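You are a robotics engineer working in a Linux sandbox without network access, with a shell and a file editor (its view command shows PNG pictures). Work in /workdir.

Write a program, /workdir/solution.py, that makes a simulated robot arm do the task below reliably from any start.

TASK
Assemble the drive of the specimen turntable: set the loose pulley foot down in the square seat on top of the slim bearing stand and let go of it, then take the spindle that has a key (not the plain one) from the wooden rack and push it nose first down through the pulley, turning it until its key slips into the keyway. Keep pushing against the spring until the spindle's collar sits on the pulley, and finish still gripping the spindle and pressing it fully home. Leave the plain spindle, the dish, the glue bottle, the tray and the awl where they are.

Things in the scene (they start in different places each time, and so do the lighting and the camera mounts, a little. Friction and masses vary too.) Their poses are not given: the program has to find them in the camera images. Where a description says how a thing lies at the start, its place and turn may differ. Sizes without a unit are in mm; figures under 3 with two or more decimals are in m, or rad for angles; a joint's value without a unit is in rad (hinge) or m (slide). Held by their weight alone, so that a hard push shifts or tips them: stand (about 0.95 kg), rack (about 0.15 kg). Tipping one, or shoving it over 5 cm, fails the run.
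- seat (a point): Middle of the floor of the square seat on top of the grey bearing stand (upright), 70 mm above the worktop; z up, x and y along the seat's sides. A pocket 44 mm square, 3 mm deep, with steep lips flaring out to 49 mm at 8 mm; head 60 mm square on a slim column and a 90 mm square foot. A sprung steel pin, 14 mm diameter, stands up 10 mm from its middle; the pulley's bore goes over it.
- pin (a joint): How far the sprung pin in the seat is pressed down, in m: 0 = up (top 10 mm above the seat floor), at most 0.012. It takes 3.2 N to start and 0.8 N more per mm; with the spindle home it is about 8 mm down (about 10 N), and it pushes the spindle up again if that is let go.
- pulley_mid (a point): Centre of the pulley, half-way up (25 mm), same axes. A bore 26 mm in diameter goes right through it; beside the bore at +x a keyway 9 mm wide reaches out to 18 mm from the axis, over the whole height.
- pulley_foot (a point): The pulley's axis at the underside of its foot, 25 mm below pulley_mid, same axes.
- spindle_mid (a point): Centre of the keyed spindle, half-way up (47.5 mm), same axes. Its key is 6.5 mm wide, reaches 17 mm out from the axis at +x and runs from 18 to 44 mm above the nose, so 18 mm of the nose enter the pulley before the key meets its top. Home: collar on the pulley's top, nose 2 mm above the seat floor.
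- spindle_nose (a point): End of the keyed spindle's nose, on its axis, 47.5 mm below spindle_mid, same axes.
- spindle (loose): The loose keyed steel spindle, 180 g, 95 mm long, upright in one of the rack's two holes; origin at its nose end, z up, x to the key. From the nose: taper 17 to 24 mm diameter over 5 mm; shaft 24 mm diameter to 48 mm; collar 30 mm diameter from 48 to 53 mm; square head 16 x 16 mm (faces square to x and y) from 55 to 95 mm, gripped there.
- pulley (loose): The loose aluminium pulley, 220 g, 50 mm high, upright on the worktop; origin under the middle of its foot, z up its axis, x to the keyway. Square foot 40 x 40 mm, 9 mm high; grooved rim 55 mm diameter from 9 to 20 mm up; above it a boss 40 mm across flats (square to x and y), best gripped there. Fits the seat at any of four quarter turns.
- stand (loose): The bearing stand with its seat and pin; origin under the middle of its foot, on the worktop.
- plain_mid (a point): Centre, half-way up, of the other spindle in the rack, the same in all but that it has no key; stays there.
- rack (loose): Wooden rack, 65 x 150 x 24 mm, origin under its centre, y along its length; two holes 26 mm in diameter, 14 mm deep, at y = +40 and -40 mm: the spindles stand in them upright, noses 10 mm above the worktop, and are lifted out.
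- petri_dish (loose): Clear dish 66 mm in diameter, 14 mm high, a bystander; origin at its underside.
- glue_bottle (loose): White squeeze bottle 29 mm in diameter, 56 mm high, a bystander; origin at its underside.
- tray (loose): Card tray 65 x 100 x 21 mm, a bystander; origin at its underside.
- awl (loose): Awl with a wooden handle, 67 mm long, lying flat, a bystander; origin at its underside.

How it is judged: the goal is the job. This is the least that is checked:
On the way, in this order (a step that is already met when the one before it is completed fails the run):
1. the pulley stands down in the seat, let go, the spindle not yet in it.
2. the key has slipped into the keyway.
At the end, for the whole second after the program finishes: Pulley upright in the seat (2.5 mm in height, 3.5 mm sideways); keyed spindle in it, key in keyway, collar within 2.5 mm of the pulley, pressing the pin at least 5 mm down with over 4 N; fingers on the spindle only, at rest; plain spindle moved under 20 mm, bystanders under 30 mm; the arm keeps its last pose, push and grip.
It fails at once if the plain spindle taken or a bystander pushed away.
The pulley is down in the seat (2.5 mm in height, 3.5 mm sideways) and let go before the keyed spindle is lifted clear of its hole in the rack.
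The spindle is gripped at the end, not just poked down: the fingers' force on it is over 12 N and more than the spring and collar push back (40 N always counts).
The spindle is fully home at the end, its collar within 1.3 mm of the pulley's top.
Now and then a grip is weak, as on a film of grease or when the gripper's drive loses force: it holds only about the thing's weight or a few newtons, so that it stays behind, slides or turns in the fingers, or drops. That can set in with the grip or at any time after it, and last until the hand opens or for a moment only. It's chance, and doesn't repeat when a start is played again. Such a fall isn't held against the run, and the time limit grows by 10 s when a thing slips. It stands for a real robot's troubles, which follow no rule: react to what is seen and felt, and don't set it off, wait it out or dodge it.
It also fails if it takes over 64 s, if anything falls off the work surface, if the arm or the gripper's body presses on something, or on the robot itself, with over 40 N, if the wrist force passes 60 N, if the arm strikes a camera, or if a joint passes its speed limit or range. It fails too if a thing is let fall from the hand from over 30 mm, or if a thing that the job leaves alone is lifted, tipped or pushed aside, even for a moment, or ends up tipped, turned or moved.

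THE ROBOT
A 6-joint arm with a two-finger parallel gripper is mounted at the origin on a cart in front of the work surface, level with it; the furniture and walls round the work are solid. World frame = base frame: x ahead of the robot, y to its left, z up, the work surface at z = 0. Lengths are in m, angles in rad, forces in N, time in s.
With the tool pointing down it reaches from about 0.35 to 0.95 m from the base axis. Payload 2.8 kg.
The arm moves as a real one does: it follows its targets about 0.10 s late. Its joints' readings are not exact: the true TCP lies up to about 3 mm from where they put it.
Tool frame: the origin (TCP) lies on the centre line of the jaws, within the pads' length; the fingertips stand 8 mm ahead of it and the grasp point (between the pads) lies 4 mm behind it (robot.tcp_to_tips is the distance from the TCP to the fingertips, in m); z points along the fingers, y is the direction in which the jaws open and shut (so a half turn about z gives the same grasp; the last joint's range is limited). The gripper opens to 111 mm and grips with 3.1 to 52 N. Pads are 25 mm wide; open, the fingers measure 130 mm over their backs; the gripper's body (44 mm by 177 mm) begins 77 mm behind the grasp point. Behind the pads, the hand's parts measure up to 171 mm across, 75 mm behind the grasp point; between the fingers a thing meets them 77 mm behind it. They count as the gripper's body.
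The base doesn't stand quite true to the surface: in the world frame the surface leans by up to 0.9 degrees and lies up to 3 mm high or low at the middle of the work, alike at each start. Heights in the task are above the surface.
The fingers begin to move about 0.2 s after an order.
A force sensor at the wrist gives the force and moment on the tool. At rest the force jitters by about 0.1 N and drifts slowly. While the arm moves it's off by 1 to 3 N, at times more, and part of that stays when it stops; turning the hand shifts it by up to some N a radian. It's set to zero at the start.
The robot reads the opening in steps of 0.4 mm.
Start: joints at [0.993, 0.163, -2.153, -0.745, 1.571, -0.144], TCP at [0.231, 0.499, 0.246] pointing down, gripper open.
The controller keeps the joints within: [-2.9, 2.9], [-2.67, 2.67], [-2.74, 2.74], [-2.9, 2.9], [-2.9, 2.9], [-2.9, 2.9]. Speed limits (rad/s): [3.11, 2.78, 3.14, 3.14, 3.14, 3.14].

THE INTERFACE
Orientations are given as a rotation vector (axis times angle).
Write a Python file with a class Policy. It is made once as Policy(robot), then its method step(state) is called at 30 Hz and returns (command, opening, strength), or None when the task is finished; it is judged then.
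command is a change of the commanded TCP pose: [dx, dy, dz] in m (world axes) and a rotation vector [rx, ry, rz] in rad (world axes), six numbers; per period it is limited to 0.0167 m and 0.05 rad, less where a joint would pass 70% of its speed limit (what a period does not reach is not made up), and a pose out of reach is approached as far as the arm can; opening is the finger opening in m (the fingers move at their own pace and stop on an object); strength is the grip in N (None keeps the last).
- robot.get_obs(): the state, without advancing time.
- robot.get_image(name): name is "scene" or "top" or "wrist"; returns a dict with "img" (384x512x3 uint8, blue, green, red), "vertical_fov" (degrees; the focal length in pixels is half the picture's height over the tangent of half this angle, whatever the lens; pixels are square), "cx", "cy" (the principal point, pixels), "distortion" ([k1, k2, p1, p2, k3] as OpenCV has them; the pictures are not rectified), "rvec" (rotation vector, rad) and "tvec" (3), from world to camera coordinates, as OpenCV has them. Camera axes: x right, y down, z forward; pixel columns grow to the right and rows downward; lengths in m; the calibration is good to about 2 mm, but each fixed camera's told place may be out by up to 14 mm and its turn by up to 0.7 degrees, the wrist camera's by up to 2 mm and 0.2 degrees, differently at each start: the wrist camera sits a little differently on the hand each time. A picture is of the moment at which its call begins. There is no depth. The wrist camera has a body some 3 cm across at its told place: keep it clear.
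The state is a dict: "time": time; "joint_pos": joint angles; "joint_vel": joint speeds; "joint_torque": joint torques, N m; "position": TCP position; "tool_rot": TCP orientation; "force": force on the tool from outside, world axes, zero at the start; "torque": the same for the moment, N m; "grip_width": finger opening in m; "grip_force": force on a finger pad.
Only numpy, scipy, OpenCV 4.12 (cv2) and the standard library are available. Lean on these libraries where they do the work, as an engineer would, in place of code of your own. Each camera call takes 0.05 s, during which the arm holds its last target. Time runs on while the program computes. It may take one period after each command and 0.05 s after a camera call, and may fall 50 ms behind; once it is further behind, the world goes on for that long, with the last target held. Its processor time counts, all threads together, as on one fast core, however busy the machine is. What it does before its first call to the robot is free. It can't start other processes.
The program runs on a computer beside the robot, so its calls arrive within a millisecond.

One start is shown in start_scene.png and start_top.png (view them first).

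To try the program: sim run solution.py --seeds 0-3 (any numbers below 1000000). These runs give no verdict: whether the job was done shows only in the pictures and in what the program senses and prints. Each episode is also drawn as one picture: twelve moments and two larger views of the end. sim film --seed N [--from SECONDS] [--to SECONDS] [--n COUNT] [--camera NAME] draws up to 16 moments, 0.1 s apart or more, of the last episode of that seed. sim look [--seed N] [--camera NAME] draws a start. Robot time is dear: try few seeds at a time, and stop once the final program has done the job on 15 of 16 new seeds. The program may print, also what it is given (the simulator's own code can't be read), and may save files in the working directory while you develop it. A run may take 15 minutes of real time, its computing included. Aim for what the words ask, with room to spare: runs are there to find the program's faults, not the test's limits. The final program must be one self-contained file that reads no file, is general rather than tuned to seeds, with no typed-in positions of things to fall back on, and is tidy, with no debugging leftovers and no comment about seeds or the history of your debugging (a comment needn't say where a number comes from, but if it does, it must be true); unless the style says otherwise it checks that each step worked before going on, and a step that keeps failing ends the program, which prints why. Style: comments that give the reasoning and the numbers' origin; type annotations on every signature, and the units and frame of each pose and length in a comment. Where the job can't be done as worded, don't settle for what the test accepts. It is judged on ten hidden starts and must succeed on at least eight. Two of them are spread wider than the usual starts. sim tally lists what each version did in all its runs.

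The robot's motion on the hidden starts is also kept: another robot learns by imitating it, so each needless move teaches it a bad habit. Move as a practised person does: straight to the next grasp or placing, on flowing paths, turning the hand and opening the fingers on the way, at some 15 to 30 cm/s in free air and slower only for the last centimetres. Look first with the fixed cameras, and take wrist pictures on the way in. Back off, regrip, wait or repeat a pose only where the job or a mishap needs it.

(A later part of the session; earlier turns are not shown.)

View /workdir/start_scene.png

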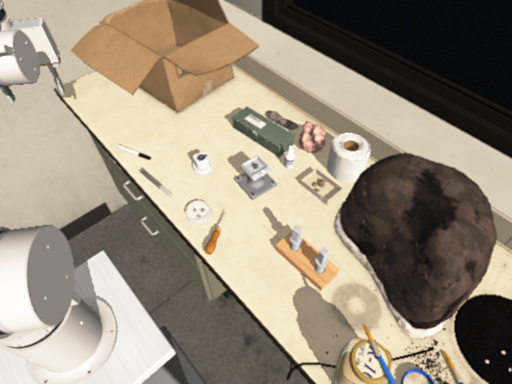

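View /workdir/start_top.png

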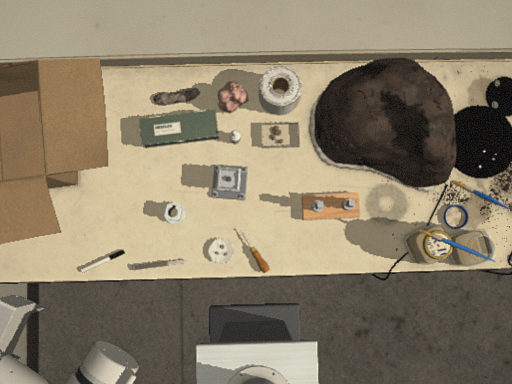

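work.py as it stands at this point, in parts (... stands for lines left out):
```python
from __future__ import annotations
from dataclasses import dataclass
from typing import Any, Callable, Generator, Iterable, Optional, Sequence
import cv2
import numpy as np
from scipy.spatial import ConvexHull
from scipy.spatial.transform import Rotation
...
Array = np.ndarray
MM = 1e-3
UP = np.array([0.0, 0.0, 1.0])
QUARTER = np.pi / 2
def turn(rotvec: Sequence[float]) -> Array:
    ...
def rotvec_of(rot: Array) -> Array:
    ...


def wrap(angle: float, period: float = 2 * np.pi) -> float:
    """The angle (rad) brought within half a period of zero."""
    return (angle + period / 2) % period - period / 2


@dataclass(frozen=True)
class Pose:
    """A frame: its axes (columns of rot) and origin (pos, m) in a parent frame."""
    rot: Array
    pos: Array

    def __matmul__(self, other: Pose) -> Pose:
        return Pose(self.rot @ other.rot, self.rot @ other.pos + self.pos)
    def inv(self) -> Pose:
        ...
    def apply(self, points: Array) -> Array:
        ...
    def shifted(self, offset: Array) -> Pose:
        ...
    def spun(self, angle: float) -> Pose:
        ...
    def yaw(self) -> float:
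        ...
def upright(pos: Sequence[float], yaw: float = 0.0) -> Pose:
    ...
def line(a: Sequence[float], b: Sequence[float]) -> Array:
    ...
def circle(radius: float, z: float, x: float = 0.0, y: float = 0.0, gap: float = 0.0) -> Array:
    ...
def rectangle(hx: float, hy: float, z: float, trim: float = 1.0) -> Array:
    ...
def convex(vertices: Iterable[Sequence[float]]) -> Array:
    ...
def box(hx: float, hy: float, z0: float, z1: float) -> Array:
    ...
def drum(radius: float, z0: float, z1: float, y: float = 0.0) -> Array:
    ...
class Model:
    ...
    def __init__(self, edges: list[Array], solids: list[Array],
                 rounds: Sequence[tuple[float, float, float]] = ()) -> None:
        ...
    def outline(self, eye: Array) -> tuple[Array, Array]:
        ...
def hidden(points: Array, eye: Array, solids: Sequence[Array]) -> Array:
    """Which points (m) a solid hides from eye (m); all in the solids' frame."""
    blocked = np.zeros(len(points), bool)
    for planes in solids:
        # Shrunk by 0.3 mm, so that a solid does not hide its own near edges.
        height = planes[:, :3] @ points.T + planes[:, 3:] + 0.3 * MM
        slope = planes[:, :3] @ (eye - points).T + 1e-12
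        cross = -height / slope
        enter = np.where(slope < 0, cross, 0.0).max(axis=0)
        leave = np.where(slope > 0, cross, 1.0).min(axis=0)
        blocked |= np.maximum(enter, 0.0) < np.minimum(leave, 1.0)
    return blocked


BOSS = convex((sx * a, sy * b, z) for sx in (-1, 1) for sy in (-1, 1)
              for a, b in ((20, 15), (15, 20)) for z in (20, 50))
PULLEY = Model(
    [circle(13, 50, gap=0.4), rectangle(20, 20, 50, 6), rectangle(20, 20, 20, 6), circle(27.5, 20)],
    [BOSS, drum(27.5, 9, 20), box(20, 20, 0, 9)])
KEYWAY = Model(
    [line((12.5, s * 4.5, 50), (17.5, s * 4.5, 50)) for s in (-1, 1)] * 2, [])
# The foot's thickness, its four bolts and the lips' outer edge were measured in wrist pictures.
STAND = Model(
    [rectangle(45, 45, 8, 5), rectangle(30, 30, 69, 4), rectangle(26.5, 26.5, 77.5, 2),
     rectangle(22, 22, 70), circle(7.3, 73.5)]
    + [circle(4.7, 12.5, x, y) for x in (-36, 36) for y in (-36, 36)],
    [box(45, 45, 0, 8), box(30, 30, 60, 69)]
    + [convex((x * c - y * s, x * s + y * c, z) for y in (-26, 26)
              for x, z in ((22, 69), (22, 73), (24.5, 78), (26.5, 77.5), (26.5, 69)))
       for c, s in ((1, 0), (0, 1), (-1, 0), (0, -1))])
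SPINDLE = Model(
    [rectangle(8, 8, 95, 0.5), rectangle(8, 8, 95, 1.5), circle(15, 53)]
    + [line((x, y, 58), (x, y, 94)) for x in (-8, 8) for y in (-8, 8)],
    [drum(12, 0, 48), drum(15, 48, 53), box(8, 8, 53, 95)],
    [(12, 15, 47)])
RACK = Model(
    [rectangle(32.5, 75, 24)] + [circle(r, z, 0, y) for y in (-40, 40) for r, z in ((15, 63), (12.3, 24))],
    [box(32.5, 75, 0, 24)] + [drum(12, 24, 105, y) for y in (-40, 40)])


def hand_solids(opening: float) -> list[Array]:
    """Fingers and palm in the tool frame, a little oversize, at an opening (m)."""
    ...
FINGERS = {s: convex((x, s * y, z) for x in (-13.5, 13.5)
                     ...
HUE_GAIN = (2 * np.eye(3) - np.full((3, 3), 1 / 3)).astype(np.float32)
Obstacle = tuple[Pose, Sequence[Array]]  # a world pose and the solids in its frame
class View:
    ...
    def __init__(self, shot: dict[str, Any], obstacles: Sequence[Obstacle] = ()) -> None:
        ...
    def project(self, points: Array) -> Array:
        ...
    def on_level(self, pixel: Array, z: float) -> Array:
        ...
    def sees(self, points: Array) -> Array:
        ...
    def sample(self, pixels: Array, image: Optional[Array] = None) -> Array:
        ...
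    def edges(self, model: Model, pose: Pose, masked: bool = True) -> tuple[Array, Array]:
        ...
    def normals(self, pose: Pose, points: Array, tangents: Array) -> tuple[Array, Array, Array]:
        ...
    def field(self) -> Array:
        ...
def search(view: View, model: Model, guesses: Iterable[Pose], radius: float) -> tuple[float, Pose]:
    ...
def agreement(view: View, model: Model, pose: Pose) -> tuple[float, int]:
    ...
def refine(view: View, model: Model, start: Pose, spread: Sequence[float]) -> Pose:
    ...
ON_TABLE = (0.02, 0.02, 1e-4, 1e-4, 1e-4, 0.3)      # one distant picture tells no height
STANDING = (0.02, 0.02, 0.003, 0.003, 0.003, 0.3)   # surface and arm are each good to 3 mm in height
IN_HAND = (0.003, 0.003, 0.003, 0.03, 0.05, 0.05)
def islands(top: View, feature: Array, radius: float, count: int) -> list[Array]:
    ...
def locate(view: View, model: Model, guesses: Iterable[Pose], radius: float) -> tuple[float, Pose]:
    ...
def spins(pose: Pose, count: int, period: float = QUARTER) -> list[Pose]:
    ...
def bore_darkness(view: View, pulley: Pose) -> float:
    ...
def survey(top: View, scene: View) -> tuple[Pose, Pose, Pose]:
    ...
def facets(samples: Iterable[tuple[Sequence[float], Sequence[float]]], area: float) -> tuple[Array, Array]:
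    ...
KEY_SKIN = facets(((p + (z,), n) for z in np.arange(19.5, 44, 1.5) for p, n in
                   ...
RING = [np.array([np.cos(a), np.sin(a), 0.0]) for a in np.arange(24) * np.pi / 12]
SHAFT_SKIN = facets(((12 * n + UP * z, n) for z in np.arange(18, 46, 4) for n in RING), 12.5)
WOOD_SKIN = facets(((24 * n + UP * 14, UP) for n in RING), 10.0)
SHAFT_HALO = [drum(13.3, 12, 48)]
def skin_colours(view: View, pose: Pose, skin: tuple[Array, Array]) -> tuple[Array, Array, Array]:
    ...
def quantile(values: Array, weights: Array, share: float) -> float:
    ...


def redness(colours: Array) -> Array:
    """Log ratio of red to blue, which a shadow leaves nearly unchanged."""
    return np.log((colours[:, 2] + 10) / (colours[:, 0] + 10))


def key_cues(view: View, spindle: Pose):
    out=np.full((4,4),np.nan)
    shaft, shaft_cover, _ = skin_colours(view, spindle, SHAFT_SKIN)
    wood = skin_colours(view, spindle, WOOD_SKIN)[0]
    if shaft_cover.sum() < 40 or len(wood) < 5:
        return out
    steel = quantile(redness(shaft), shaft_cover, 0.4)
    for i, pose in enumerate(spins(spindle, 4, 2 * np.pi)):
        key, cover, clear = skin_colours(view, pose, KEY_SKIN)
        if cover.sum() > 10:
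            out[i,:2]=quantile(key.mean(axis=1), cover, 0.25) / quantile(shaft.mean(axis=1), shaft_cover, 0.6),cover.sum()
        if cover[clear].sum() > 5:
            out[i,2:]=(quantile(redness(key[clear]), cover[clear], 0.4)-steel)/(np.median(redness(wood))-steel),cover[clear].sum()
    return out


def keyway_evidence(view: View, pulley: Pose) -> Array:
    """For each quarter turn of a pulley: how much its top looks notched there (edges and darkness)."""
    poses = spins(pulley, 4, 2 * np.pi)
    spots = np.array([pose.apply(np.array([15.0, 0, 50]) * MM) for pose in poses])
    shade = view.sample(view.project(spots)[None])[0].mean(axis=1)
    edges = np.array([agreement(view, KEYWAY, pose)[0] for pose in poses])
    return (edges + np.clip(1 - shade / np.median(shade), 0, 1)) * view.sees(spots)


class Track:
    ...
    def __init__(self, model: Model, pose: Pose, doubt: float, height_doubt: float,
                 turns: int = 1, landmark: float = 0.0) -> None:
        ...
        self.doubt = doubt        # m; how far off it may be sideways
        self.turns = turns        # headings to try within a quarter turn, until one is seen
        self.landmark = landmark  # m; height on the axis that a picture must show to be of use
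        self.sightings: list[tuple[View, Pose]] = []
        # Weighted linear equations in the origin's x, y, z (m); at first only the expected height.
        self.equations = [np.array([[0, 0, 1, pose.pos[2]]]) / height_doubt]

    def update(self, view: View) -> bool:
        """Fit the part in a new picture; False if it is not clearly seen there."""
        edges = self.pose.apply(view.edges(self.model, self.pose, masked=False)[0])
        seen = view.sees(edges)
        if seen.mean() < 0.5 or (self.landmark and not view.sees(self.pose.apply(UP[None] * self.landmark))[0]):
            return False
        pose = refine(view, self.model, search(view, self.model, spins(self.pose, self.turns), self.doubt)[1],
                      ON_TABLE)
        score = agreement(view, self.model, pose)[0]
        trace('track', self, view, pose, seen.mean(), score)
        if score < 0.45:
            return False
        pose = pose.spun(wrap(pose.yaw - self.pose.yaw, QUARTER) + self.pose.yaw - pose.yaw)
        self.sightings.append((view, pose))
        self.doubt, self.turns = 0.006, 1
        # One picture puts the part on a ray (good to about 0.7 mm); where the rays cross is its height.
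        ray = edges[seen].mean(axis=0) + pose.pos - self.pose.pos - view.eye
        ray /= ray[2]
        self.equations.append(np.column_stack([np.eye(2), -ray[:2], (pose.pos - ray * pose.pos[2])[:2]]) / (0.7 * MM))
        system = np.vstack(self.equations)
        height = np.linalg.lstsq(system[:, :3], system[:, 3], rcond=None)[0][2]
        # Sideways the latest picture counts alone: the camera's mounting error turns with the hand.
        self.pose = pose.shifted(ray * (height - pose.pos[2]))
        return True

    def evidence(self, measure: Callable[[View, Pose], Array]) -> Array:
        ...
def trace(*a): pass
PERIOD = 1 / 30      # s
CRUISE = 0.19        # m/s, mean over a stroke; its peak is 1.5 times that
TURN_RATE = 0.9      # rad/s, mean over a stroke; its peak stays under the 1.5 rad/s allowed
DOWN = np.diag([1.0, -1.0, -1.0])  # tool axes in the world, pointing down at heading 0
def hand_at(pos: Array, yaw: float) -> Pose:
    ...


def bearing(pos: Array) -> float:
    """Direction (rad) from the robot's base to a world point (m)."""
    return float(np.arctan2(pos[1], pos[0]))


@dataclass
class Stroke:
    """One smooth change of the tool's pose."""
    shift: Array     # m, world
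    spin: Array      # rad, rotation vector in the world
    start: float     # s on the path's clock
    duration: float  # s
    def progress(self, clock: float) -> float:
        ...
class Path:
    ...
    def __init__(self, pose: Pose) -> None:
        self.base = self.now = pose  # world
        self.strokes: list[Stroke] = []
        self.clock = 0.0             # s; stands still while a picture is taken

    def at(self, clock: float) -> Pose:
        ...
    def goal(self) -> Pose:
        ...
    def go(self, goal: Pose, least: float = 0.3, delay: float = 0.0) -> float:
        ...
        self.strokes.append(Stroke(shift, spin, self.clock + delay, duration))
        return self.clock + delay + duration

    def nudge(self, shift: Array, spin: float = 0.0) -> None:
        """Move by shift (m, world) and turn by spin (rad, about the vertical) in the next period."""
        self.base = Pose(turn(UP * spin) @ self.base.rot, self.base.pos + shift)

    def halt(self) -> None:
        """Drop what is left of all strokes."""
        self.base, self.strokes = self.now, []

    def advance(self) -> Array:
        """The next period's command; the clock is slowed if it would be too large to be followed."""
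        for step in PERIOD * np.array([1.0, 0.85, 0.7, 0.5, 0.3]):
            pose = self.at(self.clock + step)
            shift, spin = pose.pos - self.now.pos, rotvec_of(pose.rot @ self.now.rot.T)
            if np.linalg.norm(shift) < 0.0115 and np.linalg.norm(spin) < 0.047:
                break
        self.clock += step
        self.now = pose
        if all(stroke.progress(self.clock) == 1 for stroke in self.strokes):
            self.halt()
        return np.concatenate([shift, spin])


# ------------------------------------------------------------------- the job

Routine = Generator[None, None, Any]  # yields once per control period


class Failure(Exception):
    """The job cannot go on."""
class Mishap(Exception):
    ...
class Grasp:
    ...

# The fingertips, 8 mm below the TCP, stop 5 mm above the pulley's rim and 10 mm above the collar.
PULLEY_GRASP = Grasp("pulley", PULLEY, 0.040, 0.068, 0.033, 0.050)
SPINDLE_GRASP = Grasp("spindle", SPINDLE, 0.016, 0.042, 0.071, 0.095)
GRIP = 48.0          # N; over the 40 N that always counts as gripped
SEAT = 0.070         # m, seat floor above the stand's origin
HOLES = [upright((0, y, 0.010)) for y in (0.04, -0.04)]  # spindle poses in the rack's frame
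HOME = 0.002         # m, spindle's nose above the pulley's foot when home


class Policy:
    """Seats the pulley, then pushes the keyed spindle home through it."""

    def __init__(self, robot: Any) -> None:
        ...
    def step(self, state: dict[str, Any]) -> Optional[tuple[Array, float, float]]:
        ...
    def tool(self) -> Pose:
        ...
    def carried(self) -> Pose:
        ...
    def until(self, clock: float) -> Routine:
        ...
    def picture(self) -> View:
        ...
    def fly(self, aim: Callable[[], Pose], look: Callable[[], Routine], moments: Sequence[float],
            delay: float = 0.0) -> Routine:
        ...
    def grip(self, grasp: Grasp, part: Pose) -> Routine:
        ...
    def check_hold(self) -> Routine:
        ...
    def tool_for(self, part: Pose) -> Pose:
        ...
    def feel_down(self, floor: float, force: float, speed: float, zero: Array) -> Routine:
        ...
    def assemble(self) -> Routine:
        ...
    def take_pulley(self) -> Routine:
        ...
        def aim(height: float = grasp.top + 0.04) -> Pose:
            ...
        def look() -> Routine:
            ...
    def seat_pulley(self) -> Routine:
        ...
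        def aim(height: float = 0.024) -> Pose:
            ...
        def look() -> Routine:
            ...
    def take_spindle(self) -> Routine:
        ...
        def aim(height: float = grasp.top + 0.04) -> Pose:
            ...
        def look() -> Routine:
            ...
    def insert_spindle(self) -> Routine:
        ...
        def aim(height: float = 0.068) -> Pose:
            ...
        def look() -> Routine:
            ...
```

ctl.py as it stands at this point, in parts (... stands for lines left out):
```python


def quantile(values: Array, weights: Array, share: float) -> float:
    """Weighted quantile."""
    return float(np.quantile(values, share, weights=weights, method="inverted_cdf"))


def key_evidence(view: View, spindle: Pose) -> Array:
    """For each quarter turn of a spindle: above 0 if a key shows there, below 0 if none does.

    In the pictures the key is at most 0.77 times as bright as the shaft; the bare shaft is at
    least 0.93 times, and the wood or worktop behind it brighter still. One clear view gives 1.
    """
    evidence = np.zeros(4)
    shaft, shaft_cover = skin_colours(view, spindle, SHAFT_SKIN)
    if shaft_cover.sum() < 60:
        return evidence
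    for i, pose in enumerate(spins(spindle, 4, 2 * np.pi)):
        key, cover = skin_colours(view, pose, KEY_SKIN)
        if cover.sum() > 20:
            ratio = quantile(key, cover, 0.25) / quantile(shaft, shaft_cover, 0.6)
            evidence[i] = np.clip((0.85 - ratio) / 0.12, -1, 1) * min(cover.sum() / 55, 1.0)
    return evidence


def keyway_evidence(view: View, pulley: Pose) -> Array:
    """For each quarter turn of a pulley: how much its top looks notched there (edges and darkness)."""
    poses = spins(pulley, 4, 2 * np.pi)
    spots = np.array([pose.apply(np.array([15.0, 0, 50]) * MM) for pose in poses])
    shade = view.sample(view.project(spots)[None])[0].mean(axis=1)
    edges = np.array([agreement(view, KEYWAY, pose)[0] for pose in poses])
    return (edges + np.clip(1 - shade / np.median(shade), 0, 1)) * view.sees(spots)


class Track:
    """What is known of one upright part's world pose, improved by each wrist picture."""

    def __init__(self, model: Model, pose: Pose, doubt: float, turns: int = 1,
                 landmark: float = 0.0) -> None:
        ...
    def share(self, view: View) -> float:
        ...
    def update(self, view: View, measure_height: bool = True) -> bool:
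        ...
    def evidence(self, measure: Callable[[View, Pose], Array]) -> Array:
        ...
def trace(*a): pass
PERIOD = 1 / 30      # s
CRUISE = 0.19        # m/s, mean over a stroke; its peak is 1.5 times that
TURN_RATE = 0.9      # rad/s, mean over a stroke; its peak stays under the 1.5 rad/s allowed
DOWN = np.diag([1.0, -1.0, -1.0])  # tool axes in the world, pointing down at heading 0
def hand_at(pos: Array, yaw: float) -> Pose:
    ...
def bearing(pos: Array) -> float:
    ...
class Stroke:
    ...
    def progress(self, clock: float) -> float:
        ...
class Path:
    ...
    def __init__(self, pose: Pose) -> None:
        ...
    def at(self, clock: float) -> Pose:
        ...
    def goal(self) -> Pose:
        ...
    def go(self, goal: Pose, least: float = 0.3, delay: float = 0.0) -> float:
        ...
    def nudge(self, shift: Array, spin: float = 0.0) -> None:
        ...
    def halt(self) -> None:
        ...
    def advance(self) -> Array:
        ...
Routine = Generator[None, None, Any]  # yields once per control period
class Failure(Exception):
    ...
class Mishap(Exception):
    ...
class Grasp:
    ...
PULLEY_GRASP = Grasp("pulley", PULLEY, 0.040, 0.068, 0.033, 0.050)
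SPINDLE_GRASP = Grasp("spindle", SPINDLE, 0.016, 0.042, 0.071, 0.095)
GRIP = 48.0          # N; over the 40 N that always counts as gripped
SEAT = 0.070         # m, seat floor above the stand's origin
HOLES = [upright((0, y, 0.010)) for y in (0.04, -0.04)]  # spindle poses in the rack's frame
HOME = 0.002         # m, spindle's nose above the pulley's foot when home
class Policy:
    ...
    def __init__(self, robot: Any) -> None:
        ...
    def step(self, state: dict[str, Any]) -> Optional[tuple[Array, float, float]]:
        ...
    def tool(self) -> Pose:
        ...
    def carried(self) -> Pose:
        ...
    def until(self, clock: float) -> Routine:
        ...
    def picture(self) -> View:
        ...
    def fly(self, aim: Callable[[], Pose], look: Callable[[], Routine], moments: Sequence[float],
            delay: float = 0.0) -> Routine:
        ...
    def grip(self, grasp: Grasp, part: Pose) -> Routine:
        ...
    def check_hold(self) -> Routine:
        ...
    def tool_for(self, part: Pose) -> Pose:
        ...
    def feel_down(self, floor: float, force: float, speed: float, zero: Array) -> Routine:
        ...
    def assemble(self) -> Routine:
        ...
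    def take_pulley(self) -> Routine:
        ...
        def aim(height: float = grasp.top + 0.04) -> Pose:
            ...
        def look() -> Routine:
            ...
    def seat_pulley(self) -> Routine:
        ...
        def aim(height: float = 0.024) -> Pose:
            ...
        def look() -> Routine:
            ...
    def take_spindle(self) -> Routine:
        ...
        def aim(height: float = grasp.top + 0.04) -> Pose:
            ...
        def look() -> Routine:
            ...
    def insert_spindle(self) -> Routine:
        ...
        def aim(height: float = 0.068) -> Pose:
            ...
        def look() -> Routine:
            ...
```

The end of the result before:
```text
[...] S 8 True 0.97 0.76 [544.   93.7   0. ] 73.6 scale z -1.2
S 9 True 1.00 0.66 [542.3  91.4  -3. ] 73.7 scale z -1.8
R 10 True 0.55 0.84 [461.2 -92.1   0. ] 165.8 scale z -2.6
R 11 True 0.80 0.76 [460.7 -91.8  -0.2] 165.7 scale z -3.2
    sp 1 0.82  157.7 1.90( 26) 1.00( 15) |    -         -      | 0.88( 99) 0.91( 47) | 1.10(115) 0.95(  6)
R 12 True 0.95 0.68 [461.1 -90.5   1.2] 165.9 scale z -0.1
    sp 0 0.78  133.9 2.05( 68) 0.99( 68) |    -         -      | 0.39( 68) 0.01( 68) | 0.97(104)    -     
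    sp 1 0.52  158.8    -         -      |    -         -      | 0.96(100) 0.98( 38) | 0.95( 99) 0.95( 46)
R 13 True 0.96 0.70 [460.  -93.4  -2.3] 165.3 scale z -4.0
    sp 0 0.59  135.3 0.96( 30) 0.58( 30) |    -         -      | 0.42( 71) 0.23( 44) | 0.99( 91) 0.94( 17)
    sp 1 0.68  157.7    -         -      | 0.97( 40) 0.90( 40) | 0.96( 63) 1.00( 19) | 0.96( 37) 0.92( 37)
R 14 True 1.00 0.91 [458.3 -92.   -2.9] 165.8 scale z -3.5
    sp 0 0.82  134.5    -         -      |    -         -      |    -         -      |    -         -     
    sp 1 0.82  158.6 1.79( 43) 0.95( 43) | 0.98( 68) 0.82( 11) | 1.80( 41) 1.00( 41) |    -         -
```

```bash
cd /workdir; python3 - <<'E'
s=open('work.py').read()
def rep(a,b,n=1):
    global s
    assert a in s,a
    s=s.replace(a,b)
def cut(a,b,new):
    global s
    i=s.index(a);j=s.index(b,i) if b else len(s);s=s[:i]+new+s[j:]
rep("[rectangle(32.5, 75, 24)] + [circle","[rectangle(32.5, 75, 24), rectangle(32.5, 75, 0)]\n    + [circle")
cut("def key_cues(","def keyway_evidence",'''def key_evidence(view: View, spindle: Pose) -> Array:
    """For each quarter turn of a spindle: above 0 if a key shows there, below 0 if none does.

    In wrist pictures the key measured 0.4 to 0.8 times as bright as the shaft, the bare shaft
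    and the wood behind it 0.9 or more; and where it stands clear of the shaft it shows steel's
    hue in place of wood's. Each of the two cues gives up to 1 when enough pixels carry it.
    """
    evidence = np.zeros(4)
    shaft, shaft_cover, _ = skin_colours(view, spindle, SHAFT_SKIN)
    wood = skin_colours(view, spindle, WOOD_SKIN)[0]
    if shaft_cover.sum() < 40 or len(wood) < 5:
        return evidence
    shaft_brightness = quantile(shaft.mean(axis=1), shaft_cover, 0.6)
    steel_hue = quantile(redness(shaft), shaft_cover, 0.4)
    for i, pose in enumerate(spins(spindle, 4, 2 * np.pi)):
        key, cover, clear = skin_colours(view, pose, KEY_SKIN)
        if cover.sum() > 20:
            brightness = quantile(key.mean(axis=1), cover, 0.25) / shaft_brightness
            evidence[i] += np.clip((0.85 - brightness) / 0.1, -1, 1) * min((cover.sum() - 20) / 45, 1.0)
        if cover[clear].sum() > 30:
            hue = quantile(redness(key[clear]), cover[clear], 0.4)
            woodiness = (hue - steel_hue) / max(np.median(redness(wood)) - steel_hue, 0.2)
            evidence[i] += np.clip((0.7 - woodiness) / 0.4, -1, 1) * min((cover[clear].sum() - 30) / 35, 1.0)
    return evidence


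''')
cut("    def advance(self)","# ------------------------------------------------------------------- the job",'''    def advance(self) -> Array:
        """The next period's command; the clock is slowed if that would pass the controller's limits."""
        for step in (PERIOD + self.hurry) * np.array([1.0, 0.85, 0.7, 0.55, 0.4, 0.25]):
            pose = self.at(self.clock + step)
            shift, spin = pose.pos - self.now.pos, rotvec_of(pose.rot @ self.now.rot.T)
            if np.linalg.norm(shift) < 0.016 and np.linalg.norm(spin) < 0.048:
                break
        self.clock, self.now, self.hurry = self.clock + step, pose, 0.0
        if all(stroke.progress(self.clock) == 1 for stroke in self.strokes):
            self.base, self.strokes = pose, []
        return np.concatenate([shift, spin])


''')
cut("    def halt(self)","    def advance(self)",'''    def halt(self) -> None:
        """Give up all strokes and brake from the present speed within 0.2 s."""
        ahead = self.at(self.clock + 0.1)
        brake = Stroke(ahead.pos - self.now.pos, rotvec_of(ahead.rot @ self.now.rot.T), self.clock, 0.2)
        self.base, self.strokes = self.now, [brake]

''')
rep("        self.clock = 0.0             # s; stands still while a picture is taken\n","        self.clock = 0.0             # s; advanced by each command\n        self.hurry = 0.0             # s more than a period that the next command is to cover\n")
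cut("HOME = 0.002",None,'''# Heights (m) of the spindle's nose above the pulley's foot:
BORE_MOUTH = 0.050   # entering the bore
KEY_LANDS = 0.032    # key level with the pulley's top
PIN_TOP = 0.010      # meeting the pin
HOME = 0.002         # collar on the pulley
PRESS = 18.0         # N; the spring takes 10 N at home, the rest holds the collar down
TRIES = 4


class Policy:
    """Seats the pulley, then pushes the keyed spindle home through it."""

    def __init__(self, robot: Any) -> None:
        self.robot = robot
        self.state: dict[str, Any] = robot.get_obs()
        self.path = Path(self.tool)
        self.opening = float(self.state["grip_width"])  # m
        self.held: Optional[Grasp] = None
        self.in_hand = upright((0, 0, 0))  # the held part's pose in the tool frame
        self.fit_bias = self.in_hand       # what a free fit makes of that pose while nothing has moved
        self.job = self.assemble()

    def step(self, state: dict[str, Any]) -> Optional[tuple[Array, float, float]]:
        """One control period: (pose change, opening in m, grip in N), or None when over."""
        self.state = state
        try:
            if self.held and state["grip_width"] < self.held.width - 0.005:
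                name, self.held = self.held.name, None
                self.job.throw(Mishap(f"the {name} slipped out of the fingers"))
            else:
                next(self.job)
        except StopIteration:
            return None
        except (Failure, Mishap) as failure:
            print(f"Giving up: {failure}")
            return None
        return self.path.advance(), self.opening, GRIP

    @property
    def tool(self) -> Pose:
        """The tool's measured world pose."""
        return Pose(turn(self.state["tool_rot"]), np.asarray(self.state["position"]))

    @property
    def carried(self) -> Pose:
        """The held part's world pose."""
        return self.tool @ self.in_hand

    # -- moving and looking

    def until(self, clock: float) -> Routine:
        """Let the path run up to a time (s) on its clock."""
        while self.path.clock < clock:
            yield

    def picture(self) -> Routine:
        """Take a wrist picture; returns it with the hand marked as standing in its way."""
        # The target is held for the 0.05 s this takes; running ahead before and after keeps the pace even.
        self.path.hurry = 0.025
        yield
        self.path.hurry = 0.025
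        return View(self.robot.get_image("wrist"), [(self.tool, hand_solids(self.state["grip_width"]))])

    def fly(self, aim: Callable[[], Pose], look: Callable[[], Routine], moments: Sequence[float],
            delay: float = 0.0) -> Routine:
        """Move to aim() (tool pose, world), looking at given shares of the way and correcting the aim.

        Returns the time (s, path clock) of arrival, which is still ahead.
        """
        start = self.path.clock + delay
        end = arrival = self.path.go(aim(), 0.9, delay)
        for moment in moments:
            yield from self.until(start + moment * (end - start))
            yield from look()
            arrival = max(arrival, self.path.go(aim(), max(0.3, arrival - self.path.clock)))
        return arrival

    def rise_to(self, height: float, least: float, delay: float = 0.0) -> float:
        """Add a vertical stroke to a TCP height (m, world); returns its end time (s, path clock)."""
        goal = self.path.goal
        return self.path.go(goal.shifted(UP * (height - goal.pos[2])), least, delay)

    def feel_down(self, floor: float, force: float, speed: float, zero: Array) -> Routine:
        """Lower at speed (m/s) until pushed back by force (N; returns True) or the TCP is at floor (m).

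        zero is the force reading (N, world) without contact. The hand gives way sideways, so that
        lips and tapers can guide the part without shoving the stand.
        """
        while self.tool.pos[2] > floor:
            push = self.state["force"] - zero
            if push[2] > force:
                return True
            side = push[:2] * max(0.0, 1 - 1.2 / (np.linalg.norm(push[:2]) + 1e-9))
            sink = speed * np.clip(1 - push[2] / force, 0.2, 1)
            self.path.nudge(np.append(np.clip(0.004 * side, -0.015, 0.015), -sink) * PERIOD)
            yield
        return False

    def glide_down(self, floor: float, speed: float) -> Routine:
        """Sink through free air to a TCP height floor (m), slowing to speed (m/s) without a stop.

        Stopping would let the joints stick and the tool swerve by millimetres on starting again.
        Returns the force reading (N, world) without contact.
        """
        readings, rate = [], 0.0
        while self.tool.pos[2] > floor or self.path.strokes:
            readings.append(self.state["force"])
            left = self.path.goal.pos[2] - floor
            rate = min(rate + 0.012, speed + 5.0 * max(left, 0.0), 0.07)
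            self.path.nudge(-UP * rate * PERIOD * (left > -0.004))
            yield
        return np.median(readings[-6:] or [self.state["force"]], axis=0)

    def lean(self, force: float, zero: Array, spin: float = 0.0) -> None:
        """One period of keeping a downward push of force (N), turning by spin (rad)."""
        excess = (self.state["force"] - zero)[2] - force
        self.path.nudge(UP * np.clip(0.0005 * excess, -0.006, 0.015) * PERIOD, spin)

    # -- holding

    def grip(self, grasp: Grasp, part: Pose) -> Routine:
        """Close on a part standing at a world pose and measure how it sits in the fingers."""
        self.opening = 0.0
        deadline = self.path.clock + 1.1
        while self.state["grip_force"] < 0.6 * GRIP and self.path.clock < deadline:
            yield
        if abs(self.state["grip_width"] - grasp.width) > 0.003:
            raise Mishap(f"the fingers missed the {grasp.name}")
        if self.state["grip_force"] < 0.6 * GRIP:
            raise Mishap(f"the grip on the {grasp.name} is weak")
        view = yield from self.picture()
        seen = refine(view, grasp.model, search(view, grasp.model, [part], 0.005)[1], ON_TABLE)
        trace('grip', grasp, view, seen, 1, agreement(view, grasp.model, seen)[0])
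        # The pads have squared the part to the hand, whatever the fit says.
        seen = seen.spun(wrap(self.tool.yaw - seen.yaw, QUARTER))
        self.held, self.in_hand = grasp, self.tool.inv() @ seen
        self.fit_bias = seen.inv() @ refine(view, grasp.model, seen, IN_HAND)

    def check_hold(self) -> Routine:
        """Picture the held part and follow it if it has moved; returns the view, the part masked."""
        view = yield from self.picture()
        expected, model = self.carried, self.held.model
        seen = refine(view, model, expected, IN_HAND)
        trace('hold', self.held, view, seen, 1, agreement(view, model, seen)[0], expected.inv() @ seen @ self.fit_bias.inv())
        view.obstacles.append((expected, model.solids))
        yield
        return view

    def tool_for(self, part: Pose) -> Pose:
        """The tool's world pose that brings the held part to a world pose."""
        return part @ self.in_hand.inv()

    def release(self, grasp: Grasp) -> Routine:
        """Open the fingers until they are clear of the part."""
        self.held, self.opening = None, grasp.opening
        deadline = self.path.clock + 1.0
        while self.state["grip_width"] < grasp.width + 0.003 and self.path.clock < deadline:
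            yield

    # -- the job

    def assemble(self) -> Routine:
        """The whole job."""
        pulley, stand, rack = survey(View(self.robot.get_image("top")), View(self.robot.get_image("scene")))
        self.pulley = Track(PULLEY, pulley, 0.035, 0.005, 6)
        self.stand = Track(STAND, stand, 0.035, 0.005)
        yield from self.take_pulley()
        self.stand = Track(STAND, stand.shifted(self.pulley.pose.pos - pulley.pos), 0.02, 0.002)
        yield from self.seat_pulley()
        self.rack = Track(RACK, rack.shifted(self.stand.pose.pos - stand.pos), 0.02, 0.0015)
        yield from self.take_spindle()
        yield from self.insert_spindle()

    def descend_on(self, part: Track, grasp: Grasp, aim: Callable[[float], Pose], arrival: float) -> Routine:
        """Round the end of a flight, due at arrival (s), into the descent on a part, with one last look."""
        yield from self.until(arrival - 0.25)
        down = self.path.go(aim(grasp.height), 0.8)
        yield from self.until(arrival)
        part.update((yield from self.picture()))
        down = self.path.go(aim(grasp.height), max(0.3, down - self.path.clock))
        # The fingers start 0.2 s late, so they are ordered shut just before the hand arrives.
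        yield from self.until(down - 0.2)

    def take_pulley(self) -> Routine:
        """Fly to the pulley and grip it across two flats of its boss."""
        pulley, grasp = self.pulley, PULLEY_GRASP
        # Half-way between the hand's heading now and at the stand, so that it need not turn back.
        heading = (self.tool.yaw + bearing(self.stand.pose.pos)) / 2

        def aim(height: float = grasp.top + 0.04) -> Pose:
            nonlocal heading
            if pulley.sightings:
                heading += wrap(pulley.pose.yaw - heading, QUARTER)
            return hand_at(pulley.pose.pos + UP * height, heading)

        def look() -> Routine:
            pulley.update((yield from self.picture()))

        self.opening = grasp.opening
        arrival = yield from self.fly(aim, look, (0.4, 0.6, 0.8))
        if not pulley.sightings:
            raise Mishap("the pulley is not where it was expected")
        yield from self.descend_on(pulley, grasp, aim, arrival)
        self.opening = 0.0
        yield
        keyway = pulley.evidence(keyway_evidence)
        trace('keyway', keyway)
        yield from self.grip(grasp, pulley.pose.spun(QUARTER * keyway.argmax()))

    def seat_pulley(self) -> Routine:
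        """Carry the pulley to the stand, set it down in the seat and let go."""
        stand = self.stand
        # The quarter turn that leaves the camera facing away from the robot, with the rack in view.
        yaw = bearing(stand.pose.pos) + self.carried.yaw - self.tool.yaw

        def aim(height: float = 0.026) -> Pose:
            nonlocal yaw
            yaw += wrap(stand.pose.yaw - yaw, QUARTER)
            return self.tool_for(upright(stand.pose.pos + UP * (SEAT + height), yaw))

        def look() -> Routine:
            stand.update((yield from self.check_hold()))

        self.rise_to(aim().pos[2], 0.8)
        arrival = yield from self.fly(aim, look, (0.2, 0.45, 0.7), 0.35)
        if not stand.sightings:
            raise Mishap("the stand is not where the fixed cameras saw it")
        yield from self.until(arrival - 0.15)
        zero = yield from self.glide_down(aim(0.010).pos[2], 0.02)
        yield from self.feel_down(aim(-0.006).pos[2], 4.0, 0.02, zero)
        trace('seat', self.tool.pos - aim(0).pos, self.state["force"] - zero)
        # The arm trails its target, so the push would go on growing.
        self.path.nudge(UP * 0.7 * (self.tool.pos[2] - self.path.now.pos[2]))
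        placed = self.carried
        yield from self.release(PULLEY_GRASP)
        self.pulley = Track(PULLEY, upright(placed.pos, placed.yaw), 0.006, 0.001)
        top = self.rise_to(placed.pos[2] + 0.08, 0.5)
        yield from self.until(top - 0.25)
        view = yield from self.picture()
        if not self.pulley.update(view):
            raise Mishap("the pulley is not in the seat")
        trace('keyway', self.pulley.evidence(keyway_evidence), self.stand.pose.inv() @ self.pulley.pose)

    def take_spindle(self) -> Routine:
        """Fly to the rack, tell which spindle has the key and where, and grip that one by its head."""
        rack, grasp = self.rack, SPINDLE_GRASP
        spindles = [Track(SPINDLE, rack.pose @ hole, 0.004, 0.001, 8, grasp.top) for hole in HOLES]
        evidence = np.zeros((2, 4))  # for a key on each spindle at each quarter turn
        heading = self.tool.yaw

        def likeliest() -> tuple[Track, float]:
            which, quarter = divmod(int(evidence.argmax()), 4)
            return spindles[which], quarter * QUARTER

        def sure() -> bool:
            second, first = np.sort(evidence.ravel())[-2:]
            return first > 0.7 and first > 3 * second

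        def aim(height: float = grasp.top + 0.04) -> Pose:
            spindle, key = likeliest()
            key += spindle.pose.yaw
            # Of the four grasps, the nearest that leaves the last joint room for the turn to the
            # keyway and, while there is doubt, lets the camera face the key.
            options = heading + wrap(key - heading, QUARTER) + QUARTER * np.arange(-2, 3)
            final = options + wrap(self.pulley.pose.yaw - key)
            cost = np.abs(options - heading)
            cost += 9 * (np.maximum(np.abs(wrist_joint(options, spindle.pose.pos)),
                                    np.abs(wrist_joint(final, self.pulley.pose.pos))) > 2.55)
            if not sure():
                cost += 2 * (np.cos(options - key) < 0.5) + 2 * (np.cos(options - key) < -0.5)
            return hand_at(spindle.pose.pos + UP * height, options[cost.argmin()])

        def first_aim() -> Pose:
            return aim() if sure() else hand_at(rack.pose.pos + UP * (grasp.top + 0.05), heading)

        def look() -> Routine:
            view = yield from self.picture()
            if sure():
                likeliest()[0].update(view)
                return
            rack.update(view)
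            for i, spindle in enumerate(spindles if rack.sightings else ()):
                yield
                spindle.move_to((rack.pose @ HOLES[i]).pos)
                if spindle.update(view):
                    yield
                    evidence[i] += key_evidence(view, spindle.pose)
            trace('key', evidence)

        self.opening = grasp.opening
        arrival = yield from self.fly(first_aim, look, (0.3, 0.55, 0.8))
        for _ in range(TRIES):
            if not sure():
                arrival = yield from self.fly(aim, look, (0.8,))
                heading = self.path.goal.yaw
        if not sure():
            raise Failure("no key can be seen on either spindle")
        spindle, key = likeliest()
        yield from self.descend_on(spindle, grasp, aim, arrival)
        yield from self.grip(grasp, spindle.pose.spun(key))

    def insert_spindle(self) -> Routine:
        """Carry the spindle to the pulley, key over keyway, and press it home."""
        pulley = self.pulley

        def aim(height: float = BORE_MOUTH + 0.02) -> Pose:
            return self.tool_for(pulley.pose.shifted(UP * height))

        def look() -> Routine:
            pulley.update((yield from self.check_hold()))

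        # Gently out of the 14 mm hole, as the light rack is easily dragged; then over the other spindle.
        self.rise_to(self.path.goal.pos[2] + 0.02, 0.55)
        self.rise_to(aim().pos[2], 0.8, 0.3)
        arrival = yield from self.fly(aim, look, (0.1, 0.55, 0.8), 0.7)
        yield from self.until(arrival - 0.15)
        zero = yield from self.glide_down(aim(BORE_MOUTH + 0.003).pos[2], 0.028)
        hit = yield from self.feel_down(aim(PIN_TOP + 0.004).pos[2], 6.0, 0.028, zero)
        trace('bore', hit, self.tool.pos - aim(0).pos, self.state["force"] - zero)
        if hit:
            raise Mishap("stuck")
        yield from self.feel_down(aim(-0.005).pos[2], PRESS - 3, 0.028, zero)
        trace('home', self.tool.pos - aim(HOME).pos, self.state["force"] - zero)
        for _ in range(15):
            self.lean(PRESS, zero)
            yield
        trace('home', self.tool.pos - aim(HOME).pos, self.state["force"] - zero)
        yield from self.check_hold()
        yield from self.until(self.path.clock + 1.2)
''')
rep("@dataclass\nclass Stroke:",'''def wrist_joint(yaw: Array, pos: Array) -> Array:
    """Roughly the last joint's angle (rad) with the hand pointing down at yaw (rad) over pos (m, world)."""
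    return bearing(pos) - 0.17 - yaw


@dataclass
class Stroke:''')
rep("    def update(self, view: View) -> bool:",'''    def move_to(self, pos: Array) -> None:
        """Take the position (m, world) from elsewhere, the height as certain."""
        self.pose = Pose(self.pose.rot, pos)
        self.equations = [np.array([[0, 0, 1, pos[2]]]) / (0.3 * MM)]

    def update(self, view: View) -> bool:''')
open('work.py','w').write(s)
E
sim run dev.py --seeds 0-3
```

```text
seed 0: ran (18.32 s, 0.09 s of it while the program computed)
  peaks (forces smoothed over 0.04 s; joint_speed as a share of its limit): {'wrist_N': 18.43, 'joint_speed': 0.51}
  printed:
    log dfed
    0.99 track PULLEY 2 [466.5 286.7  -0. ] r[ -0.    0.  102.1] 1.00 0.77
    1.38 track PULLEY 3 [467.2 286.   -0. ] r[-0.   0.  13.5] 1.00 0.75
    1.79 track PULLEY 4 [466.7 284.8  -2.3] r[-0.   0.  13.5] 1.00 0.81
    2.17 track PULLEY 5 [466.8 284.9  -1.6] r[-0.   0.  13.9] 1.00 0.73
    2.52 keyway [-1.29 -1.1   6.97 -1.27]
    3.02 grip PULLEY 6 [467.6 283.5  -1.6] r[  -0.    -0.  -165.2] 1 0.90
    3.67 hold PULLEY 7 [477.1 274.4  72.8] r[ 1.000e-01  7.000e-01 -1.677e+02] 1 0.93 [ 0.1 -0.2 -0. ] r[-0.3 -0.  -0.1]
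    3.96 hold PULLEY 8 [502.2 213.  100.8] r[   0.8    0.5 -177.6] 1 0.91 [-0.  0.  0.] r[ 0.   0.  -0.2]
    4.04 track STAND 8 [542.9  92.7  -1.6] r[ 0.   0.  73.8] 1.00 0.74
    4.24 hold PULLEY 9 [524.8 143.4  99.2] r[ -1.2  -0.9 171.4] 1 0.81 [-0.5 -0.3  0. ] r[-0.4  0.7 -0.3]
    4.33 track STAND 9 [542.7  91.6  -1.6] r[ 0.   0.  73.7] 0.88 0.67
    5.56 seat [ 0.0006  0.0001 -0.0002] [-2.69 -0.   12.22]
    6.12 track PULLEY 10 [544.2  91.5  67.2] r[ -0.   -0.  163.7] 1.00 0.66
    6.12 keyway [ 1.67 -0.02 -0.03  0.02] [ 0.6 -1.7 69.8] r[-0.  0. 90.]
    6.51 track RACK 11 [459.5 -93.   -2.6] r[  0.    0.  166.2] 0.89 0.82
    6.62 track SPINDLE 11 [470.1 -54.5   7.4] r[  -0.     0.  -111.9] 1.00 0.82
    6.66 key [[ 0.    0.    0.    0.  ] [-0.09  0.   -0.85 -1.  ]]
    6.79 track RACK 12 [459.  -92.5  -2.6] r[  0.   -0.  166.1] 0.95 0.76
    6.88 track SPINDLE 12 [ 450.7 -131.6    7.6] r[  -0.     0.  -134.1] 1.00 0.77
    6.94 track SPINDLE 12 [469.9 -54.4   7.6] r[  0.   -0.  157.9] 0.74 0.60
    6.97 key [[-1.68  0.    2.   -1.  ] [-0.09  0.   -1.92 -2.22]]
    7.04 track SPINDLE 13 [ 450.5 -131.7    7.6] r[  0.   -0.  135.4] 1.00 0.62
    8.22 track SPINDLE 14 [ 450.7 -132.7    7.6] r[  0.   -0.  136.4] 1.00 0.77
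    9.07 grip SPINDLE 15 [ 452.5 -133.5    7.6] r[  0.    0.  -43.4] 1 0.74
    10.16 hold SPINDLE 16 [ 449.2 -129.3  126.8] r[  0.3   0.9 -47.5] 1 0.79 [-0.1 -0.1 -0.5] r[0.1 0.1 0.1]
    11.47 hold SPINDLE 17 [500.9 -10.6 137.3] r[ 1.500e+00  1.000e-01 -1.283e+02] 1 0.74 [ 0.2  0.5 -0.4] r[ 0.5 -0.1  0.1]
    11.56 track PULLEY 17 [542.9  92.9  67.2] r[ -0.    0.  164.2] 1.00 0.78
    12.26 hold SPINDLE 18 [531.5  63.3 138.1] r[   1.7    0.5 -177.6] 1 0.74 [0.3 0.3 0. ] r[ 0.1 -0.1  0.1]
    14.57 bore False [0.0002 0.0004 0.0138] [-0.34  0.03  0.15]
    15.21 home [0.0008 0.0004 0.0004] [-3.85  0.22 17.  ]
    15.71 home [0.0011 0.0004 0.0003] [-4.17  0.23 20.02]
    15.74 hold SPINDLE 19 [545.5  91.7  67.9] r[ -1.4   2.  163.9] 1 0.77 [0.4 2.8 0.6] r[ 1.6 -0.2 -0.2]
seed 1: ran (16.78 s, 0.12 s of it while the program computed)
  peaks (forces smoothed over 0.04 s; joint_speed as a share of its limit): {'wrist_N': 17.03, 'joint_speed': 0.47}
  printed:
    log 1c01
    1.05 track PULLEY 2 [454.  228.4  -0. ] r[ 0.   0.  -6.5] 1.00 0.69
    1.43 track PULLEY 3 [454.1 228.2  -0. ] r[ 0.   0.  -6.8] 1.00 0.74
    1.88 track PULLEY 4 [454.6 227.6  -0.5] r[ 0.   0.  -4.8] 1.00 0.85
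    2.30 track PULLEY 5 [455.  227.2  -1.2] r[ 0.   0.  -6.4] 1.00 0.81
    2.68 keyway [ 5.68 -0.97 -0.74 -1.32]
    3.18 grip PULLEY 6 [455.3 227.6  -1.6] r[ 0.   0.  -5.5] 1 0.82
    3.80 hold PULLEY 7 [462.3 221.2  65.2] r[ 0.6  0.9 -4.6] 1 0.92 [ 0.1 -0.1  0.2] r[-0.1  0.   0.2]
    3.88 track STAND 7 [549.7  67.4  -1.6] r[-0.   0.  15.2] 0.55 0.78
    4.05 hold PULLEY 8 [489.9 173.5  96.2] r[0.6 0.7 1.8] 1 0.92 [ 0.2 -0.   0.2] r[-0.  -0.   0.2]
    4.13 track STAND 8 [550.   66.9  -1.6] r[-0.   0.  15.8] 1.00 0.79
    4.33 hold PULLEY 9 [527.6 109.7 100. ] r[0.1 0.4 9.9] 1 0.91 [ 0.1 -0.2 -0. ] r[-0.2 -0.1  0. ]
    4.42 track STAND 9 [549.8  65.4  -2. ] r[ 0.   0.  15.7] 0.76 0.82
    5.62 seat [0.0005 0.0003 0.0005] [-3.92 -0.26 13.82]
    6.18 track PULLEY 10 [550.9  65.2  67.2] r[ 0.   0.  15.4] 1.00 0.79
    6.18 keyway [ 1.49 -0.01 -0.07 -0.08] [ 1.2 -0.2 70.5] r[-0.  -0.  -0.3]
    6.73 track RACK 11 [ 476.9 -223.9   -3.3] r[-0.   0.   1.2] 0.56 0.94
    6.85 key [[0. 0. 0. 0.] [0. 0. 0. 0.]]
    7.12 track RACK 12 [ 476.6 -223.5   -3.3] r[0.  0.  1.3] 0.77 0.90
    7.23 key [[0. 0. 0. 0.] [0. 0. 0. 0.]]
    7.50 track RACK 13 [ 476.2 -223.7   -3.2] r[0.  0.  1.3] 0.92 0.91
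    7.58 track SPINDLE 13 [ 476.5 -184.1    6.7] r[ 0.   0.  -2.6] 1.00 0.76
    7.65 track SPINDLE 13 [ 478.2 -263.7    6.7] r[ 0.   0.  68.3] 0.94 0.83
    7.68 key [[ 0.8  -0.92  0.   -0.05] [-1.73 -0.86 -0.74  0.  ]]
    8.08 track SPINDLE 14 [ 476.8 -184.     6.7] r[ 0.   0.  -2.2] 1.00 0.84
    8.93 grip SPINDLE 15 [ 477.3 -183.1    6.7] r[ 0.   0.  -2.3] 1 0.83
    9.85 hold SPINDLE 16 [ 472.9 -176.9   98.3] r[-0.   0.4 -1.5] 1 0.83 [ 0.2 -0.2 -0.6] r[-0.1 -0.4  0.3]
    10.47 hold SPINDLE 17 [512.6 -49.  138.7] r[-0.2  0.2  7.6] 1 0.85 [ 0.1 -0.  -0.1] r[ 0.  -0.1  0.2]
    10.55 track PULLEY 17 [549.8  65.6  67.2] r[ 0.   0.  15.2] 1.00 0.80
    10.82 hold SPINDLE 18 [536.7  33.5 138.4] r[-0.2  0.2 13.5] 1 0.79 [ 0.1 -0.1 -0. ] r[-0.1 -0.2  0.3]
    10.90 track PULLEY 18 [550.1  65.2  67.1] r[ 0.   0.  16.4] 1.00 0.77
    13.00 bore False [0.0002 0.0007 0.0134] [ 0.28 -0.24  0.29]
    13.63 home [ 0.0008  0.0007 -0.0002] [-3.35 -0.03 15.5 ]
    14.13 home [ 0.0012  0.0007 -0.0002] [-4.02  0.37 18.28]
    14.17 hold SPINDLE 19 [552.4  66.4  68.4] r[ 0.3 -1.  16.4] 1 0.72 [3.2 0.5 1.8] r[ 0.3 -1.3 -0. ]
seed 2: ran (16.77 s, 0.14 s of it while the program computed)
  peaks (forces smoothed over 0.04 s; joint_speed as a share of its limit): {'wrist_N': 16.89, 'joint_speed': 0.48}
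  printed:
    log 175a
    1.76 track PULLEY 3 [564.7 239.2  -0. ] r[-0.  0. 15.] 1.00 0.76
    2.24 track PULLEY 4 [565.2 238.4  -0. ] r[-0.   0.  13.9] 0.97 0.82
    2.73 track PULLEY 5 [565.  237.9  -1.7] r[-0.   0.  16.5] 1.00 0.80
    3.11 keyway [-0.43  4.9  -0.29 -0.68]
    3.61 grip PULLEY 6 [565.8 236.6  -1.8] r[  0.    0.  105.9] 1 0.86
    4.22 hold PULLEY 7 [566.9 231.3  65.4] r[ -0.5   0.5 104.8] 1 0.91 [-0.   0.2 -0.7] r[-0.1 -0.   0.2]
    4.31 track STAND 7 [557.2  90.8  -1.8] r[ 0.   0.  75.8] 0.65 0.75
    4.44 hold PULLEY 8 [565.4 189.6  94.4] r[-0.5  0.4 96. ] 1 0.91 [-0.1  0.2 -0.7] r[0.  0.1 0. ]
    4.53 track STAND 8 [557.4  90.1  -1.8] r[ 0.   0.  76.1] 0.88 0.74
    4.69 hold PULLEY 9 [560.5 134.6  94.9] r[ 0.4 -0.8 84.3] 1 0.89 [ 1.  -0.8 -0. ] r[-0.9 -1.3 -0.2]
    4.78 track STAND 9 [556.8  89.7  -2.4] r[ 0.   0.  75.7] 0.66 0.79
    6.01 seat [0.0003 0.0002 0.0007] [-0.78 -0.21  7.71]
    6.58 track PULLEY 10 [557.2  89.7  67.9] r[ 0.   0.  74.5] 1.00 0.70
    6.58 keyway [ 1.78 -0.23 -0.15  0.07] [ 0.2 -0.5 70.7] r[-0.   0.  -1.2]
    6.99 track RACK 11 [ 484.1 -112.3   -2.8] r[  0.    0.  169.9] 0.85 0.88
    7.11 track SPINDLE 11 [492.5 -72.9   7.2] r[  -0.    0. -131.] 1.00 0.82
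    7.14 key [[ 0.    0.    0.    0.  ] [-1.56  0.   -1.68 -1.  ]]
    7.28 track RACK 12 [ 484.1 -112.2   -2.8] r[  0.   -0.  169.9] 0.97 0.88
    7.36 track SPINDLE 12 [ 478.3 -151.5    7.3] r[  -0.     0.  -175.7] 1.00 0.73
    7.42 track SPINDLE 12 [492.1 -73.3   7.3] r[  0.   -0.  140.8] 1.00 0.70
    7.46 key [[ 0.    0.    1.   -1.26] [-1.56  0.   -3.17 -2.  ]]
    7.56 track SPINDLE 13 [ 478.4 -151.4    7.3] r[  -0.     0.  -177.6] 1.00 0.77
    7.97 track SPINDLE 14 [ 478.8 -151.7    7.3] r[  -0.     0.  -178.1] 1.00 0.86
    8.79 grip SPINDLE 15 [ 479.  -154.8    7.3] r[0.  0.  1.6] 1 0.82
    9.71 hold SPINDLE 16 [ 474.7 -145.7   98.1] r[1.2 0.5 2.9] 1 0.87 [0.2 0.3 0.2] r[ 0.2 -0.   0.3]
    10.32 hold SPINDLE 17 [514.  -28.4 138. ] r[ 0.9  0.6 38.2] 1 0.87 [-0.2  0.4  0.2] r[ 0.3  0.2 -0.5]
    10.41 track PULLEY 17 [556.5  90.1  67.9] r[-0.   0.  75.2] 1.00 0.83
    10.74 hold SPINDLE 18 [541.1  55.6 138.2] r[ 0.6  0.7 62.8] 1 0.85 [0.1 0.3 0.6] r[ 0.1  0.2 -1.5]
    10.82 track PULLEY 18 [558.1  90.   67.7] r[ 0.   0.  75.2] 1.00 0.77
    12.96 bore False [0.0002 0.0006 0.0133] [ 0.88 -0.25  0.27]
    13.62 home [ 0.0013  0.0006 -0.0005] [-2.46 -0.24 15.23]
    14.12 home [ 0.0016  0.0007 -0.0006] [-3.21 -0.4  18.02]
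    14.16 hold SPINDLE 19 [559.8  89.   66.3] r[-0.1 -0.2 76. ] 1 0.84 [ 0.4 -1.4  0.2] r[-0.7 -0.1  1. ]
seed 3: ran (17.51 s, 0.21 s of it while the program computed)
  peaks (forces smoothed over 0.04 s; joint_speed as a share of its limit): {'wrist_N': 18.98, 'joint_speed': 0.49}
  printed:
    log fa88
    1.11 track PULLEY 2 [481.5 305.1  -0. ] r[-0.   0.  47.1] 1.00 0.78
    1.52 track PULLEY 3 [481.9 304.8  -0. ] r[-0.   0.  45.6] 1.00 0.66
    1.88 track PULLEY 4 [482.3 304.1  -1.3] r[-0.   0.  45.2] 0.97 0.69
    2.26 track PULLEY 5 [482.4 303.7  -1.8] r[ 0.   0.  45.3] 1.00 0.61
    2.64 keyway [-1.09 -1.08 -1.27  6.8 ]
    3.14 grip PULLEY 6 [482.7 303.4  -2. ] r[ -0.    0.  -43.6] 1 0.63
    3.79 hold PULLEY 7 [494.3 294.1  73.7] r[  1.   -0.1 -46.9] 1 0.63 [-0.4  0.2  0.2] r[ 0.2  0.3 -0.4]
    4.11 hold PULLEY 8 [525.5 228.9 101.1] r[  1.4  -0.4 -60.3] 1 0.66 [-0.3  0.6  0.6] r[ 0.4  0.3 -0.6]
    4.19 track STAND 8 [579.1  99.   -2. ] r[-0.   0.   3.3] 1.00 0.82
    4.42 hold PULLEY 9 [556.1 152.3 100. ] r[  1.1  -0.4 -75.8] 1 0.63 [-0.1  0.3  0.2] r[ 0.4  0.  -0.7]
    4.51 track STAND 9 [579.2  97.8  -2. ] r[0.  0.  3.5] 0.81 0.68
    5.78 seat [ 0.0007  0.0002 -0.0005] [-0.77 -0.41  6.76]
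    6.34 track PULLEY 10 [579.4  97.8  66.3] r[  0.    0.  -86.7] 1.00 0.60
    6.34 keyway [ 1.67  0.05 -0.04 -0.2 ] [ 0.3  0.4 69.5] r[  0.   -0.  -90.2]
    6.79 track RACK 11 [ 553.5 -129.7   -3.2] r[-0.   0.   0.8] 0.81 0.95
    6.88 track SPINDLE 11 [553.6 -89.4   6.8] r[-0.  0. 47.] 1.00 0.83
    6.94 key [[-1.54  1.   -1.73  0.  ] [ 0.    0.    0.    0.  ]]
    7.08 track SPINDLE 12 [553.7 -89.8   6.8] r[ -0.    0.  -46.4] 1.00 0.73
    7.39 track SPINDLE 13 [553.8 -89.9   6.8] r[ -0.   0. -48.] 1.00 0.63
    7.91 track SPINDLE 14 [553.6 -89.5   6.7] r[ -0.    0.  -46.9] 1.00 0.67
    8.72 grip SPINDLE 15 [553.8 -89.    6.7] r[ 0.   0.  43.1] 1 0.58
    9.74 hold SPINDLE 16 [551.5 -84.2 116.8] r[ 0.2 -1.  41. ] 1 0.58 [ 0.2 -0.  -0.6] r[-0.3 -0.4  0.5]
    9.82 track PULLEY 16 [578.6  98.6  66.3] r[  0.    0.  -87.5] 0.57 0.89
    10.89 hold SPINDLE 17 [565.5  15.5 138.1] r[ -0.5  -1.2 -29.5] 1 0.53 [ 0.2 -0.4 -0.4] r[-0.4 -0.4 -0.1]
    10.97 track PULLEY 17 [578.5  98.3  66.4] r[  0.    0.  -87.6] 1.00 0.69
    11.57 hold SPINDLE 18 [573.4  77.7 138.3] r[ -0.2  -0.9 -72.1] 1 0.57 [ 0.   0.2 -0.4] r[ 0.  -0.2  0.2]
    11.66 track PULLEY 18 [578.7  98.   66.4] r[  0.    0.  -85.2] 0.59 0.53
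    13.79 bore False [0.0003 0.0003 0.0133] [-0.19 -0.7   0.25]
    14.36 home [0.0007 0.0004 0.0009] [-4.62 -0.54 16.57]
    14.86 home [0.0014 0.0004 0.0009] [-4.75 -0.49 19.61]
    14.89 hold SPINDLE 19 [580.5  97.2  68. ] r[ -0.5  -1.5 -85.4] 1 0.62 [ 0.8 -0.2  0. ] r[ 0.2 -0.5 -0.1]
seed 0 drawn, picture: /workdir/pics/film_17_0.png
seed 1 drawn, picture: /workdir/pics/film_17_1.png
seed 2 drawn, picture: /workdir/pics/film_17_2.png
seed 3 drawn, picture: /workdir/pics/film_17_3.png
4 run
```

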